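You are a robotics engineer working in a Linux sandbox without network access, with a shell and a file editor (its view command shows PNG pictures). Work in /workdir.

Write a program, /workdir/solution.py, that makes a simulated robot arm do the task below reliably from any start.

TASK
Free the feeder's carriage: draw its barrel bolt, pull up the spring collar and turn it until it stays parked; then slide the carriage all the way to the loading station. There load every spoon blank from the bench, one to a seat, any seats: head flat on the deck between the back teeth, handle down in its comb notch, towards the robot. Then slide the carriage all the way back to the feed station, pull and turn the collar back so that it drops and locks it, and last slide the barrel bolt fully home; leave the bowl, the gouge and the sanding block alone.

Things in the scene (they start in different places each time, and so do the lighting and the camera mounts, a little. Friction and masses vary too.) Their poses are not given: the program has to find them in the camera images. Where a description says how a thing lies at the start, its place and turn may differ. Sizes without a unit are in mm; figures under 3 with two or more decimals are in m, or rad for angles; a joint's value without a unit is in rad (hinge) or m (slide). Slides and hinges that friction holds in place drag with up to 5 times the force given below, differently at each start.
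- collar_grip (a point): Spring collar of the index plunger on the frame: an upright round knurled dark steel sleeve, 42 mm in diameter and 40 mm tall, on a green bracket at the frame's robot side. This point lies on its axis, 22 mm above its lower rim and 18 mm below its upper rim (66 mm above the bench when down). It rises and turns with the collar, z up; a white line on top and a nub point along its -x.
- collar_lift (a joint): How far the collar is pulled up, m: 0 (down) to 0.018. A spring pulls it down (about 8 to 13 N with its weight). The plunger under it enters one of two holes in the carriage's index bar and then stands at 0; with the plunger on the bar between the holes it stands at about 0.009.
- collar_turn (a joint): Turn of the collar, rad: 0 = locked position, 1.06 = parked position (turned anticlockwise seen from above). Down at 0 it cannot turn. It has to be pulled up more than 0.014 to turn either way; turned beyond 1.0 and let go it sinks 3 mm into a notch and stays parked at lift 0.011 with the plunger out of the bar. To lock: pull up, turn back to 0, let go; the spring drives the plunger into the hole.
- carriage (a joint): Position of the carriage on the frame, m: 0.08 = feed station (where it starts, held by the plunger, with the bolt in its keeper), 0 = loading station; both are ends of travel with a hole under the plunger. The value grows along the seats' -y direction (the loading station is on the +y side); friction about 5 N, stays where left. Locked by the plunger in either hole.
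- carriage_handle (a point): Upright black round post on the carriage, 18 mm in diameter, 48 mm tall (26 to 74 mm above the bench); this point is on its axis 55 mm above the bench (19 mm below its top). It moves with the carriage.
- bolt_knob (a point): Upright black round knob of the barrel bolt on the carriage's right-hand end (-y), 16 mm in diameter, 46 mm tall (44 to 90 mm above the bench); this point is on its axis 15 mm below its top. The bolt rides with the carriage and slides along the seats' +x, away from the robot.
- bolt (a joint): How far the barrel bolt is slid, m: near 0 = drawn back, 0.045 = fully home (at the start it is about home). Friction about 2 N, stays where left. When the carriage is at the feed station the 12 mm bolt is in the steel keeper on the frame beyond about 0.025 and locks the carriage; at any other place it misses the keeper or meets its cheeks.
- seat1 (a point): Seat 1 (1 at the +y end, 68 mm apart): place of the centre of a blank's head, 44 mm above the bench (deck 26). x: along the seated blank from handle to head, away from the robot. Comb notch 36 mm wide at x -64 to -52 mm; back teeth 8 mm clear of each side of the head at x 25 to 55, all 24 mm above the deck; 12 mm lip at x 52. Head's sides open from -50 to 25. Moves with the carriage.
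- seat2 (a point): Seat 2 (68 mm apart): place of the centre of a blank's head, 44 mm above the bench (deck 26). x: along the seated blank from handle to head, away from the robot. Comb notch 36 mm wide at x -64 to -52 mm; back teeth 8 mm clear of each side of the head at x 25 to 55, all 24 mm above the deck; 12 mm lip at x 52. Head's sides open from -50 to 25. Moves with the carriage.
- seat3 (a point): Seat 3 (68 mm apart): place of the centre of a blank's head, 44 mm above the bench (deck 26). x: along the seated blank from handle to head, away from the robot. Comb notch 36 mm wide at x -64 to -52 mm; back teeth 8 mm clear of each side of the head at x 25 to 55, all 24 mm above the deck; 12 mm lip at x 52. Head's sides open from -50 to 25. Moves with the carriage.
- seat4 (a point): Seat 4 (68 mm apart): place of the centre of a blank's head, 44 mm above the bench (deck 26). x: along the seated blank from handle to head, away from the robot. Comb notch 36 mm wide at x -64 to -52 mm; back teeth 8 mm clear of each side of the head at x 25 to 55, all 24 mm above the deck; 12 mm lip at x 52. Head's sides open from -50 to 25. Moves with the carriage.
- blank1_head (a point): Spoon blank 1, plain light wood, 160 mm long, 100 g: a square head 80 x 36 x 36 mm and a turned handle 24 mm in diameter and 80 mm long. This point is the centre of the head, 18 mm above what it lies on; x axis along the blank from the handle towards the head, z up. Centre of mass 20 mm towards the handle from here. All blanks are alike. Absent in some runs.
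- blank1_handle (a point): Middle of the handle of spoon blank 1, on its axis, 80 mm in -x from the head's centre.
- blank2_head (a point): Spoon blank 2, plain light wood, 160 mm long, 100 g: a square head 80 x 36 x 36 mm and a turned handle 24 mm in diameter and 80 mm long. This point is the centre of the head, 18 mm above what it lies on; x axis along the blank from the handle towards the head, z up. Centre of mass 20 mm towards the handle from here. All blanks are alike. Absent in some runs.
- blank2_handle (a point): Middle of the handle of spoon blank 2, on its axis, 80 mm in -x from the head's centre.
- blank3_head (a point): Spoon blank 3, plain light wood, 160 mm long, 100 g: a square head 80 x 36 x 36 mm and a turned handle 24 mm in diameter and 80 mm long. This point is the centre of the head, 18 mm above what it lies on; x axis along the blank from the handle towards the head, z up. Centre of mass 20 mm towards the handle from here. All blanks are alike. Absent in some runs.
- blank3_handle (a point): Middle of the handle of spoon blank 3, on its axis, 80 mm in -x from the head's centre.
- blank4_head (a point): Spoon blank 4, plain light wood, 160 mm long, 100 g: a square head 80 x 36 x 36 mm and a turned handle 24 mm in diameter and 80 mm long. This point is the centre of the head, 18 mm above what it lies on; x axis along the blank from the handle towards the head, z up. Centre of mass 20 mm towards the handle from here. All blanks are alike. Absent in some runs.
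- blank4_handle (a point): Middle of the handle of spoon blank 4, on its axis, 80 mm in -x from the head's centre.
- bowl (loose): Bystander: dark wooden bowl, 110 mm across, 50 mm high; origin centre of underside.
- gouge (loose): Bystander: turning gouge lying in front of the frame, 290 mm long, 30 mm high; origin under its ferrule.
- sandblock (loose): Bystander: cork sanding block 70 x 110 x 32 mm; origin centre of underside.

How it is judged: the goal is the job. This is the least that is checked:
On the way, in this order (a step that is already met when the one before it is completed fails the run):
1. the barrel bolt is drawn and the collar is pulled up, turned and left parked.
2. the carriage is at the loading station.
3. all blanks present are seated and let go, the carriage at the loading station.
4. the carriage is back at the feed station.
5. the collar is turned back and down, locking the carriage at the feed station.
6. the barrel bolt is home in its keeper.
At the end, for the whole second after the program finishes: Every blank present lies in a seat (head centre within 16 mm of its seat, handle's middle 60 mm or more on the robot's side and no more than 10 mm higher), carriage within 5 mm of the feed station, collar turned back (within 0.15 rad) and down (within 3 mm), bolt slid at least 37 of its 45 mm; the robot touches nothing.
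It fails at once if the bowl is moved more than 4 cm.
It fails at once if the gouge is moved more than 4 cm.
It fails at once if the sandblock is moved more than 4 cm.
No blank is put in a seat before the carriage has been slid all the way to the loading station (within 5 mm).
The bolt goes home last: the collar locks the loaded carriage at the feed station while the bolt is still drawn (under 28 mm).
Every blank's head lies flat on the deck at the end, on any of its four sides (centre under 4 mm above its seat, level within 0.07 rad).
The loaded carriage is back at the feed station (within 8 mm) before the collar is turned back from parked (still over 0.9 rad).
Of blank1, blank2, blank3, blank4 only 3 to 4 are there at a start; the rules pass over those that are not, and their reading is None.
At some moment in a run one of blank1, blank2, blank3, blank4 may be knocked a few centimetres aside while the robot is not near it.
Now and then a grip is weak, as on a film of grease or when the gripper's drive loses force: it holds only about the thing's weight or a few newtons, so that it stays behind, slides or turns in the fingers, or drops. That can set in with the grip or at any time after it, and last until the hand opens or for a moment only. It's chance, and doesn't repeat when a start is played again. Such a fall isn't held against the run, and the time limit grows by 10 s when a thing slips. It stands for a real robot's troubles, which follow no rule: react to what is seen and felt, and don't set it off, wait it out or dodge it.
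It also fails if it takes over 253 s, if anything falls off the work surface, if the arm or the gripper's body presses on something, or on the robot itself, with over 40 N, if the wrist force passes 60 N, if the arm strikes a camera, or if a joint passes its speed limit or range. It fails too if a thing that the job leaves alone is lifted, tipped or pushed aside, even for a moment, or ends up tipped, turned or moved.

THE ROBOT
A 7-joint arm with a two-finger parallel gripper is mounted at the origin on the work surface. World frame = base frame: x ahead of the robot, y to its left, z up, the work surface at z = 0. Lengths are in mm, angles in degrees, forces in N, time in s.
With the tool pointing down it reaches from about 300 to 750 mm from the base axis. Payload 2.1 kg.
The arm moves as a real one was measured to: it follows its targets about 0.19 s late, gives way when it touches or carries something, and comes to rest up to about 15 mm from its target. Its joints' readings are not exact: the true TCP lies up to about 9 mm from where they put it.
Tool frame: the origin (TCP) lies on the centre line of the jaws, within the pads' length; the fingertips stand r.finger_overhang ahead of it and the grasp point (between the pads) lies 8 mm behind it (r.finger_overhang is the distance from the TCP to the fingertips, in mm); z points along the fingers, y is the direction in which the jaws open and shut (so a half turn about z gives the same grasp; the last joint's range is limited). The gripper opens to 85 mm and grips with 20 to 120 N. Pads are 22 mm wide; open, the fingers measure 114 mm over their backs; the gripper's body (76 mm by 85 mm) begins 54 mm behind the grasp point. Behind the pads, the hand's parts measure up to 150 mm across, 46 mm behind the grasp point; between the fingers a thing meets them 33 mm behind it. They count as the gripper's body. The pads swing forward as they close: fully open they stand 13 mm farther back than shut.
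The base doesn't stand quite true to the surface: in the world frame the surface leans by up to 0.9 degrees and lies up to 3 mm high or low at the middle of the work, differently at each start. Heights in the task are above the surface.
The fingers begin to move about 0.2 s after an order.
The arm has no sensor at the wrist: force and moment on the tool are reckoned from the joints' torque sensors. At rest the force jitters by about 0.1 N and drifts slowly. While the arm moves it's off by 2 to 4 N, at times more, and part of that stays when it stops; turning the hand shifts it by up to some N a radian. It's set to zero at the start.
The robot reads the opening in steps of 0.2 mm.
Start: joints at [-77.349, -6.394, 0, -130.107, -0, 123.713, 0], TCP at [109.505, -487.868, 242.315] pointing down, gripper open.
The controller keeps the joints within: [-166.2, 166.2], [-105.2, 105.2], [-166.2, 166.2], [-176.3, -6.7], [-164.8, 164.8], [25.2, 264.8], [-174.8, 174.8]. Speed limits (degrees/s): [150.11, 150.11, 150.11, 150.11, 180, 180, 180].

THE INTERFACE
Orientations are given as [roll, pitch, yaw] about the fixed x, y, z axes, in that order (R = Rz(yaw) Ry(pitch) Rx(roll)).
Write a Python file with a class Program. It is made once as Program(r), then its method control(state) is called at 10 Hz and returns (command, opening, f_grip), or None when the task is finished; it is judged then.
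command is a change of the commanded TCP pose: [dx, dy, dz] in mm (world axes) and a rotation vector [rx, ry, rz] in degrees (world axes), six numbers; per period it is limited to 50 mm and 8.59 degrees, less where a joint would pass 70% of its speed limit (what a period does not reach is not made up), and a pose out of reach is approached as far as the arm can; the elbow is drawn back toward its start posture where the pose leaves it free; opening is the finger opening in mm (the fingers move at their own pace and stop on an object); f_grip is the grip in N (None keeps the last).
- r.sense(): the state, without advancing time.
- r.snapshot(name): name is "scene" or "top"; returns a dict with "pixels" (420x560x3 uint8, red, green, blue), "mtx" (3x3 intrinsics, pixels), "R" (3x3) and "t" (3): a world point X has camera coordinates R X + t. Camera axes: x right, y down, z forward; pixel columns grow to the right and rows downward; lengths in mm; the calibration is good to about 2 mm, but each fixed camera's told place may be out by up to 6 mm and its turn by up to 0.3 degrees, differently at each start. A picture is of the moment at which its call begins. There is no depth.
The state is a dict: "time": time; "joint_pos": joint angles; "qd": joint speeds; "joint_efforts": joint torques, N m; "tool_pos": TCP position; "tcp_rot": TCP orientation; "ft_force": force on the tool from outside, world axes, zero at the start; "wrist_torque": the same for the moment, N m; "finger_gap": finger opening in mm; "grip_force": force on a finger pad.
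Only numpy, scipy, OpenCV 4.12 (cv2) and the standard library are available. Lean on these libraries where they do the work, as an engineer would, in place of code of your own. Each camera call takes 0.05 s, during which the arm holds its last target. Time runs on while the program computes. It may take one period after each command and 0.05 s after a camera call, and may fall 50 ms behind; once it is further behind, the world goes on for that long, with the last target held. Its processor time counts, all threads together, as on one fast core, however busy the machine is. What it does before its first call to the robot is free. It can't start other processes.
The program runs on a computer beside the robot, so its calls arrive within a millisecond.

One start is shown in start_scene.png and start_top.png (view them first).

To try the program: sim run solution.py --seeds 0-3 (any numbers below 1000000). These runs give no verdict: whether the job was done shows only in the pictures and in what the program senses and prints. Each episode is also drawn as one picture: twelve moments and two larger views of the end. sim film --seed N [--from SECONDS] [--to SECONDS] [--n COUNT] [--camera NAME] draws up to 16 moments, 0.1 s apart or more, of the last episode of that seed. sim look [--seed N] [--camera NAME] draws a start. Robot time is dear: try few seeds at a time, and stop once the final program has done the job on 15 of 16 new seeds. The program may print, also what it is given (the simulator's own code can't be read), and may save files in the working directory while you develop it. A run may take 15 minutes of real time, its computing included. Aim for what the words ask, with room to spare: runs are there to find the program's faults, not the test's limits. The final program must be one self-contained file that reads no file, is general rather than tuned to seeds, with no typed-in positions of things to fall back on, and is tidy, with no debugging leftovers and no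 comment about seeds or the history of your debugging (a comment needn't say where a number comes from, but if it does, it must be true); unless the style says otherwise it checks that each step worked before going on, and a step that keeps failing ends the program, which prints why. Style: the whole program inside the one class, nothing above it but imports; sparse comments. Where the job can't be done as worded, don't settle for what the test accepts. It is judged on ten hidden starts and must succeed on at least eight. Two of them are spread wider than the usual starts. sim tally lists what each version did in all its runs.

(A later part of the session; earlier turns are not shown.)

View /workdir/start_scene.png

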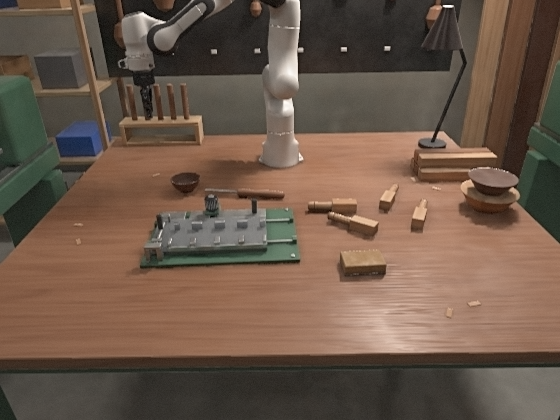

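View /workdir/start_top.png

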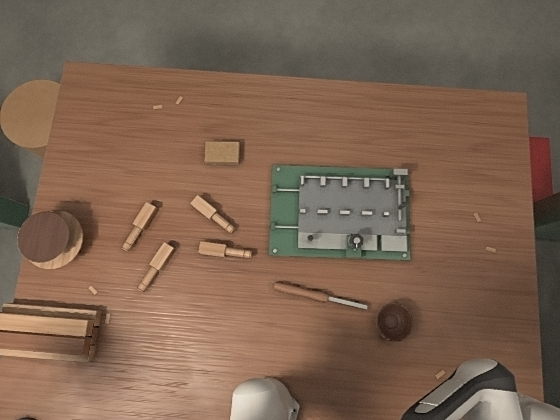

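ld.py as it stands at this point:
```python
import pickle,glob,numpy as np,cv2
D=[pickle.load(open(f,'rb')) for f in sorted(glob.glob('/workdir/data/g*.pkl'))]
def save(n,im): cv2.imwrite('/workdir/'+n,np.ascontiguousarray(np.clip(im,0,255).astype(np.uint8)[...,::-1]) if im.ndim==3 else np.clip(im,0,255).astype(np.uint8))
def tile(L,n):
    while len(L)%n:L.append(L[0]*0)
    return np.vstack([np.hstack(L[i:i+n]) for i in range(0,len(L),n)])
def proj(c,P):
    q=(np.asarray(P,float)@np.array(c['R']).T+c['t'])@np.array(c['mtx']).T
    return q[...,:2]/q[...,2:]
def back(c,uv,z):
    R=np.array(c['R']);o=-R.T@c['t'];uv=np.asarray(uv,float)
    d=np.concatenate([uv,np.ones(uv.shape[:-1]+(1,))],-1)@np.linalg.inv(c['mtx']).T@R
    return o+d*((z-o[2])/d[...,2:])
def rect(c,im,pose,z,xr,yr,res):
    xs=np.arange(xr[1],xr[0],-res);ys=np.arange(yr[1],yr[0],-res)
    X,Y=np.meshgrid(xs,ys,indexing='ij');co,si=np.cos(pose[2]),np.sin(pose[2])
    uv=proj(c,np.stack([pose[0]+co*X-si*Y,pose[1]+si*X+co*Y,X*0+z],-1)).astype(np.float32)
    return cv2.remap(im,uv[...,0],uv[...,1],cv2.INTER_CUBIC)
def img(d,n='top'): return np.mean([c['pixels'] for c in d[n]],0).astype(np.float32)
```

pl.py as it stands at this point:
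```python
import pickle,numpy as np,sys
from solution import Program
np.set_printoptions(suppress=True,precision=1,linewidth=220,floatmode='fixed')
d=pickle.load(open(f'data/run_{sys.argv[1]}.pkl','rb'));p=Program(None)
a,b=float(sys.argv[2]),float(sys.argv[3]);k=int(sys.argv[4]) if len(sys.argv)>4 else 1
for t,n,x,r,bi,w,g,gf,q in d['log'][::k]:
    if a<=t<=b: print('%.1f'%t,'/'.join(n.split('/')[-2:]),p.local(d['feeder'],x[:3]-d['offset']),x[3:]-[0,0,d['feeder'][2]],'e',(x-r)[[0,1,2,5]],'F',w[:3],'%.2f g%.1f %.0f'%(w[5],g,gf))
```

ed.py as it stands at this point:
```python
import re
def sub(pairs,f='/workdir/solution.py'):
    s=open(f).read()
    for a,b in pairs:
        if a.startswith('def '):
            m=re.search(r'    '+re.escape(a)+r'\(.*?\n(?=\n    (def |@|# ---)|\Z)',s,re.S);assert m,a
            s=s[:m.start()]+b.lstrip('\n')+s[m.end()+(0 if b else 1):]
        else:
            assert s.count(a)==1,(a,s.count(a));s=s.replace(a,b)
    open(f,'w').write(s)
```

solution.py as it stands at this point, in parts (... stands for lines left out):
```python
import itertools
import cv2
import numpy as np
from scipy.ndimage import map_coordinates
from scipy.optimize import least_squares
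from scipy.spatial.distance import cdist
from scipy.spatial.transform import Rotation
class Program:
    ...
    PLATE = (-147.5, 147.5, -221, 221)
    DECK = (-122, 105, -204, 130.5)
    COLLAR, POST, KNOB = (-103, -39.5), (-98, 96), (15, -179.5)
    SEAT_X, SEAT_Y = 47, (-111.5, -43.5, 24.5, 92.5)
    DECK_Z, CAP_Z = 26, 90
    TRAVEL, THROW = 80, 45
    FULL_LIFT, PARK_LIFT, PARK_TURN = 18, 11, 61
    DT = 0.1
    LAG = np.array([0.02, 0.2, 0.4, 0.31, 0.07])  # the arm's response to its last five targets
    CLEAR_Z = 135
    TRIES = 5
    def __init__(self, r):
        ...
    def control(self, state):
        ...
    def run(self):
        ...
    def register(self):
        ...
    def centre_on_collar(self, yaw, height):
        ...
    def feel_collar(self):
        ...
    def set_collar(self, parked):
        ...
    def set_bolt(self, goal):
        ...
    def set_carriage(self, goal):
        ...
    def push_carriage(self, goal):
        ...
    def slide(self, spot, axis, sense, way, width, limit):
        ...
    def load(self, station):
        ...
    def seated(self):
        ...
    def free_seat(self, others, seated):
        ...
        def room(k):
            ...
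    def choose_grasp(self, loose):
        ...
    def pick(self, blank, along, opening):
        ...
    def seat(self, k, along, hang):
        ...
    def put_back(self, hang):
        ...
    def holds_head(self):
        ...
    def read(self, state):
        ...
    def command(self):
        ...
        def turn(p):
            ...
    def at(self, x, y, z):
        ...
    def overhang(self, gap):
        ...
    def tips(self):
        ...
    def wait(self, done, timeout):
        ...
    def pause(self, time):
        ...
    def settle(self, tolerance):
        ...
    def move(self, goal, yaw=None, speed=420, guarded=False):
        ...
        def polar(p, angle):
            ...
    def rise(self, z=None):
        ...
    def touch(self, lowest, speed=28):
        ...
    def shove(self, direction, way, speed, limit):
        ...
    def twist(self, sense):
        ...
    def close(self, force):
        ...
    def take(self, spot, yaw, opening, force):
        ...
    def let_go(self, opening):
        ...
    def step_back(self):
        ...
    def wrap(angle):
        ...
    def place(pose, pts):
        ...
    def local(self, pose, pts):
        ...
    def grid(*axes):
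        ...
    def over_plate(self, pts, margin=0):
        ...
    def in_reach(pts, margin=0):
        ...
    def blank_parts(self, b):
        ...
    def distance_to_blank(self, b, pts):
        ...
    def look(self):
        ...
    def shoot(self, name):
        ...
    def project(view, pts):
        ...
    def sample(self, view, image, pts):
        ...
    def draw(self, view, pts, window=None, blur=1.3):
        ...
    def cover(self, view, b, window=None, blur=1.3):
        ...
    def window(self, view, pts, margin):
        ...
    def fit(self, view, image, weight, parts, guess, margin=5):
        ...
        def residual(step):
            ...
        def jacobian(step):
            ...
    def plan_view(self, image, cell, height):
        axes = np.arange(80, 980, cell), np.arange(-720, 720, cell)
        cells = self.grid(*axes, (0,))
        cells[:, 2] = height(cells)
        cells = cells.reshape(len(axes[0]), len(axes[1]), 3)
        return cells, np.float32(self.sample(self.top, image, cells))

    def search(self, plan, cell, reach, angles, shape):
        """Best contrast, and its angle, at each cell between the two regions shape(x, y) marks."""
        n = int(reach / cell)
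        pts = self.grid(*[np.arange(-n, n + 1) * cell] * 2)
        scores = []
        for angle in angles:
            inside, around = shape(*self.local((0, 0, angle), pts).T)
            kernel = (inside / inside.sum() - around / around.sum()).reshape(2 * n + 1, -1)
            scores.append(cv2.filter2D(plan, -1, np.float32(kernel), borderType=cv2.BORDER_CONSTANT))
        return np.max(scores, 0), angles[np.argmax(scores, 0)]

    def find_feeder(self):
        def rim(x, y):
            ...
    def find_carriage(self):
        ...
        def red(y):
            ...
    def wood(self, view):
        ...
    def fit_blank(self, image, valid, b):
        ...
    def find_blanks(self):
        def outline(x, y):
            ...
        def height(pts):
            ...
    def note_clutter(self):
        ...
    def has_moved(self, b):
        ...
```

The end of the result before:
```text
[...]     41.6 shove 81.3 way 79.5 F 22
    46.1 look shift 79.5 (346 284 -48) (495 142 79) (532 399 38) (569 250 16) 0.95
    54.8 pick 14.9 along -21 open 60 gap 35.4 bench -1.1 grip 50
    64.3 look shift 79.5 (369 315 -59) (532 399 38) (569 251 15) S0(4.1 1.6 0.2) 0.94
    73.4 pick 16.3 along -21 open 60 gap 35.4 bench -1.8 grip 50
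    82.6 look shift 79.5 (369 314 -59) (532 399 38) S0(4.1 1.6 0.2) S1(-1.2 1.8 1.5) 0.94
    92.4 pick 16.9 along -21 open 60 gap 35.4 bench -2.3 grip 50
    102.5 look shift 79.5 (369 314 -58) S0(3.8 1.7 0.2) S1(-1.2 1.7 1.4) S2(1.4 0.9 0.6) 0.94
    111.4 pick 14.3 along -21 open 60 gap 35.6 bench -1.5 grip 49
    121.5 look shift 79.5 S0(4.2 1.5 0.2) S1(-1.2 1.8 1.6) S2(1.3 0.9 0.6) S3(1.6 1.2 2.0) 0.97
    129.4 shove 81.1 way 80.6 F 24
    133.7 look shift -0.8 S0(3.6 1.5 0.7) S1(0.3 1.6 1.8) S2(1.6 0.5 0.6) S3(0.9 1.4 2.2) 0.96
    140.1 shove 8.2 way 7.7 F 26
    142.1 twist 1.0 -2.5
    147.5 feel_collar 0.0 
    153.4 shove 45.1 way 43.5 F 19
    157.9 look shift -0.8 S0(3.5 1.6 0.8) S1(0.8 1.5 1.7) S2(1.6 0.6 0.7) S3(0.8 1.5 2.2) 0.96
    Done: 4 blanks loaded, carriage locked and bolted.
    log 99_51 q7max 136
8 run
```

```bash
cd /workdir; cat > vb.py <<'E'
import pickle,numpy as np,sys,cv2
from solution import Program
from ld import save,tile
L=[]
for a in sys.argv[1:]:
    n,i=a.split(':');d=pickle.load(open(f'data/run_{n}.pkl','rb'));p=Program(None);p.feeder=d['feeder']
    t,top,sc,B=d['views'][int(i)];top['rgb']=np.float32(top['rgb'])
    u,v=p.project(top,np.array([570,230,0.])).astype(int)
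    w=np.dstack([p.wood(top)[0]*200+40]*3)
    for k,im in enumerate((top['rgb'],w)):
        im=cv2.resize(np.float32(im),None,fx=3,fy=3,interpolation=cv2.INTER_CUBIC)
        for b in B*(1-k):
            for P in p.blank_parts(b)[1:]:
                cv2.polylines(im,[cv2.convexHull(np.int32((p.project(top,P)*3+1)*16))],True,(0,255,255),1,8,4)
        L.append(im[3*v-250:3*v+200,3*u-220:3*u+220])
save('a.png',tile(L,4))
E
python3 vb.py 110_29:0 110_29:1 110_29:2 110_29:4 114_45:3 122_36:0;  python3 pl.py 114_45 86 97 3
```

View /workdir/a.png

```text
86.2 settle/wait [ 95.4 453.4 135.0] [-0.3 -0.2 86.1] e [  2.7 -13.3   0.0  -0.4] F [-1.7  1.3  0.5] -0.05 g53.0 0
86.5 pick/move [ 93.0 465.5 135.0] [-0.4 -0.2 86.8] e [ 0.8 -1.2  1.5  0.3] F [-0.8  0.7  0.3] -0.03 g53.0 0
86.9 pick/move [ 92.5 465.1 132.9] [-0.3  0.1 86.5] e [ 0.3 -1.5 24.2 -0.0] F [-0.8  1.0 -0.1] -0.01 g53.0 0
87.2 pick/move [ 89.4 464.2 111.2] [-0.5  1.2 86.5] e [-2.9 -2.3 40.3 -0.0] F [-1.0  0.5  1.7] -0.03 g53.0 0
87.5 pick/move [ 91.5 467.2  70.8] [-0.3  0.9 86.5] e [-0.6  0.6 14.4  0.0] F [-1.5  1.3 -0.4] -0.05 g53.0 0
87.8 pick/touch [ 93.5 467.2  55.9] [-0.1  0.4 86.5] e [1.4 0.5 7.9 0.0] F [-1.4  0.2  1.3] -0.10 g53.0 0
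88.1 pick/touch [ 92.9 467.1  51.4] [ 0.0  0.1 86.5] e [ 0.8  0.4 11.9  0.0] F [-1.8  2.0  1.3] -0.04 g53.0 0
88.4 pick/touch [ 91.4 466.4  43.5] [-0.0  0.1 86.5] e [-0.8 -0.2 12.3  0.0] F [-1.2  0.8  0.5] -0.04 g53.0 0
88.7 pick/touch [ 91.1 466.1  34.8] [-0.0  0.0 86.5] e [-1.0 -0.5 12.1 -0.0] F [-1.0  0.5  1.8] -0.02 g53.0 1
89.0 load/pick [ 92.0 466.7  33.7] [ 0.0 -0.2 86.5] e [ -0.1   0.0 -14.0  -0.0] F [-3.0  1.1  5.5] -0.05 g53.0 3
89.3 pick/close [ 95.3 468.3  38.8] [ 0.3 -0.7 86.5] e [ 3.3  1.5 -8.8  0.0] F [-1.6  0.2  0.1] -0.12 g53.0 0
89.6 pick/close [ 97.5 468.9  44.1] [ 0.5 -1.1 86.5] e [ 5.5  2.0 -3.5  0.0] F [-2.1  1.0 -2.1] -0.11 g33.9 50
89.9 rise/move [ 96.9 468.7  44.0] [ 0.4 -1.0 86.5] e [  4.9   1.9 -19.7   0.0] F [-2.6  0.2 -1.5] -0.19 g33.9 50
90.2 rise/move [ 94.5 467.4  59.5] [ 0.1 -0.3 86.5] e [  2.4   0.7 -39.3   0.0] F [-1.5  0.3 -2.0] -0.12 g33.9 50
90.5 seat/move [ 94.3 467.3 100.7] [ 0.0 -0.3 86.5] e [ 2.7  2.1 -4.6  0.8] F [-1.7  0.2 -0.1] -0.11 g33.9 50
90.8 seat/move [ 92.6 464.3 106.6] [ 0.1  0.0 85.6] e [ 9.9 26.0  1.3 13.5] F [-1.2  2.3 -1.5] 0.02 g33.9 50
91.1 seat/move [ 85.6 435.6  98.8] [-0.5  1.3 72.3] e [18.1 38.5 -6.4 21.8] F [-1.2  2.5 -1.3] -0.06 g33.9 50
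91.4 seat/move [ 73.7 394.6 104.1] [-0.5  0.8 51.8] e [23.2 36.7 -1.1 22.9] F [-1.8  0.5 -0.7] -0.18 g33.9 50
91.7 seat/move [ 54.0 356.0 106.1] [-0.5  0.5 30.3] e [21.9 34.0  0.9 22.3] F [-0.9  1.4 -0.9] -0.14 g33.9 50
92.0 seat/move [ 33.7 321.4 105.5] [-0.5  0.4 10.4] e [ 8.3 13.3  0.2 10.4] F [-1.2  1.2 -1.2] -0.19 g33.9 50
92.3 seat/move [ 23.0 311.0 106.8] [-0.3  0.2  2.3] e [-4.3 28.5  1.6  2.3] F [-0.4  1.9 -0.9] -0.15 g33.9 50
92.6 seat/move [ 26.1 285.1 106.0] [-0.3  0.0 -0.3] e [-1.6 67.8  0.8 -0.3] F [-0.0  2.7 -0.6] -0.12 g33.9 50
92.9 seat/move [ 29.9 213.1 105.2] [-0.2  0.1 -1.2] e [ 3.3 38.0 -0.0 -1.2] F [-0.5  0.5 -1.0] -0.13 g33.9 50
93.2 seat/move [ 27.3 171.6 104.8] [-0.1  0.2 -1.2] e [-0.7 -0.8  4.9 -1.2] F [-1.1  0.9 -0.2] -0.21 g33.9 50
93.5 seat/move [ 26.8 181.4 101.2] [ 0.4 -0.1 -0.3] e [-0.8  8.9 18.7 -0.3] F [-0.6  0.9 -0.7] -0.08 g33.9 50
93.8 settle/wait [ 23.7 176.9  89.8] [ 0.6 -0.2 -0.2] e [-4.1  4.6  8.6 -0.2] F [ 0.3  2.0 -1.0] -0.14 g33.9 50
94.1 settle/wait [ 23.0 173.6  82.2] [ 0.6 -0.1 -0.2] e [-5.0  1.3  0.9 -0.2] F [-1.4  1.0 -2.2] -0.17 g33.9 50
94.4 settle/wait [ 25.8 174.2  81.8] [ 0.3 -0.2  0.6] e [-2.1  1.8  0.6  0.6] F [-0.5  1.2  0.1] -0.12 g33.9 50
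94.7 seat/touch [ 28.3 172.0  81.6] [ 0.1 -0.3  0.6] e [ 0.2 -0.5  5.9  0.6] F [ 0.6  0.9 -0.8] -0.03 g33.9 50
95.0 seat/touch [ 27.0 172.6  75.9] [0.1 0.2 0.2] e [-1.0  0.2  8.7  0.2] F [-0.8  1.3 -0.6] -0.15 g33.9 50
95.3 seat/touch [ 27.8 172.7  67.5] [-0.0  0.1  0.1] e [-0.2  0.2  8.7  0.1] F [-0.9  1.6  1.5] -0.16 g35.8 7
95.6 seat/shove [ 29.8 172.4  66.9] [ 0.0 -0.2  0.0] e [ 1.8 -0.1  7.9  0.0] F [-2.4  1.5  6.3] -0.16 g34.2 51
95.9 seat/shove [ 29.8 172.4  66.9] [-0.0 -0.2 -0.0] e [ 1.8 -0.1 16.9 -0.0] F [-2.3  1.2  7.2] -0.14 g34.2 51
96.2 seat/shove [ 29.8 172.5  66.7] [ 0.0 -0.2 -0.0] e [ 1.8 -0.1 25.7 -0.0] F [-3.6  1.3 11.8] -0.11 g34.2 51
96.5 let_go/wait [ 30.4 172.3  66.5] [-0.0 -0.3 -0.0] e [ 2.4 -0.3  0.0 -0.0] F [-5.0  2.0 16.5] -0.20 g34.2 52
96.8 rise/move [ 30.7 172.2  66.7] [-0.1 -0.3  0.0] e [ 2.7 -0.4 -1.4  0.0] F [-1.9  0.9  0.5] -0.18 g47.0 0
```

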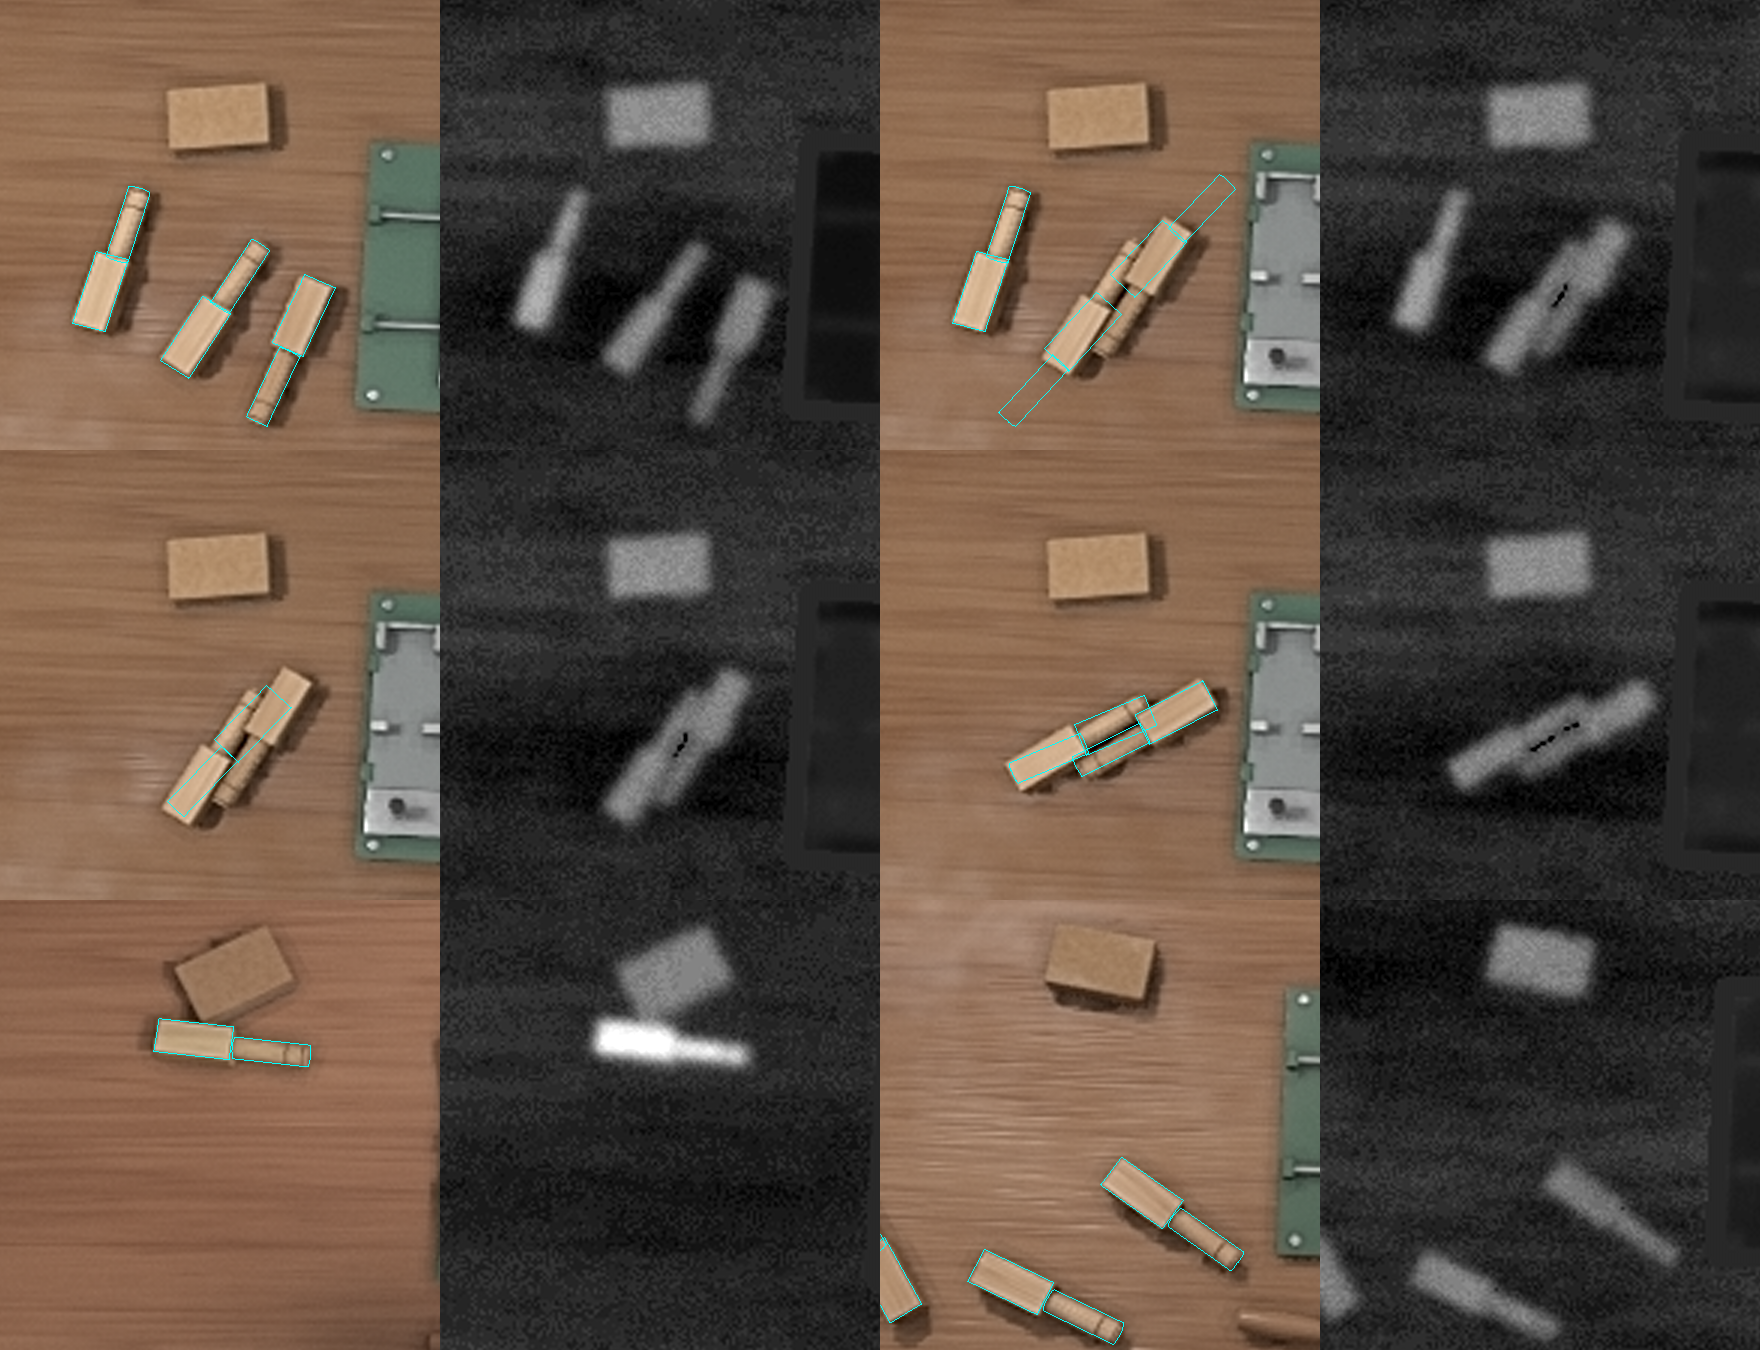

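```bash
cd /workdir; sim tally | tail -4; python3 - <<'E'
from ed import sub
sub([("def search",'''
    def search(self, plan, cell, reach, angles, kernel):
        """Response of a plan view to kernel(x, y), at each angle and cell."""
        n = int(reach / cell)
        pts = self.grid(*[np.arange(-n, n + 1) * cell] * 2)
        kernels = [np.float32(kernel(*self.local((0, 0, a), pts).T)).reshape(2 * n + 1, -1) for a in angles]
        return np.array([cv2.filter2D(plan, -1, k, borderType=cv2.BORDER_CONSTANT) for k in kernels])

    def find_box(self, images, half, height, angles, allowed, band=9):
        """Pose and score of the rectangle along whose four sides the images step most."""
        def sides(x, y):
            u, v = abs(x) - half[0], abs(y) - half[1]
            inner = (u < 0) & (v < 0) & (np.maximum(u, v) > -band)
            outer = (np.maximum(u, v) >= 0) & (np.maximum(u, v) < band)
            return inner / inner.sum() - outer / outer.sum()

        cell, score = band / 3, 0
        for image in images:
            cells, plan = self.plan_view(image, cell, lambda c: height)
            score = score + self.search(plan, cell, np.hypot(*half) + 2 * band, angles, sides)
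        score *= allowed(cells)
        a, *at = np.unravel_index(score.argmax(), score.shape)
        return np.r_[cells[tuple(at)][:2], angles[a]], score.max()
'''),
])
E
cat > m5.py <<'E'
from ld import *
from solution import Program
class R:
    def __init__(s,d):s.d=d;s.k=0
    def snapshot(s,n):s.k+=1;return s.d[n][s.k%2]
L=[]
for i in (4,9,24,25,26,33,35,37):
    d=D[i];im=rect(d['top'][0],img(d),(0,0,0),25,(200,900),(-350,450),2.5)
    r,g,b=cv2.split(im);s=r+g+b
    hp=lambda f:f-cv2.medianBlur(np.uint8(np.clip(f,0,255)),81).astype(float)
    F=[(g-b)/np.maximum(r-b,8)*400,np.log(s)*150-750,(r-b)/s*900]
    L+= [im]+[np.dstack([hp(f)*k+128]*3) for f,k in zip(F,(3,2,2))]
save('a.png',tile(L,8)[:,:])
E
python3 m5.py
```

View /workdir/a.png

```text
version 7, dev.py: 4 runs, on seeds 1-4; peak wrist force 32 N, highest fall 0 mm, largest shift of a thing to be left alone 0 mm
version 8, devi.py: 3 runs, on seeds 5-7; peak wrist force 37 N, highest fall 41 mm, largest shift of a thing to be left alone 0 mm
version 9, dev.py: 8 runs, on seeds 100-107; peak wrist force 37 N, highest fall 0 mm, largest shift of a thing to be left alone 5 mm
The program as it stands hasn't run.
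/workdir/m5.py:11: RuntimeWarning: invalid value encountered in log
  F=[(g-b)/np.maximum(r-b,8)*400,np.log(s)*150-750,(r-b)/s*900]
/workdir/m5.py:10: RuntimeWarning: invalid value encountered in cast
  hp=lambda f:f-cv2.medianBlur(np.uint8(np.clip(f,0,255)),81).astype(float)
/workdir/ld.py:3: RuntimeWarning: invalid value encountered in cast
  def save(n,im): cv2.imwrite('/workdir/'+n,np.ascontiguousarray(np.clip(im,0,255).astype(np.uint8)[...,::-1]) if im.ndim==3 else np.clip(im,0,255).astype(np.uint8))
```

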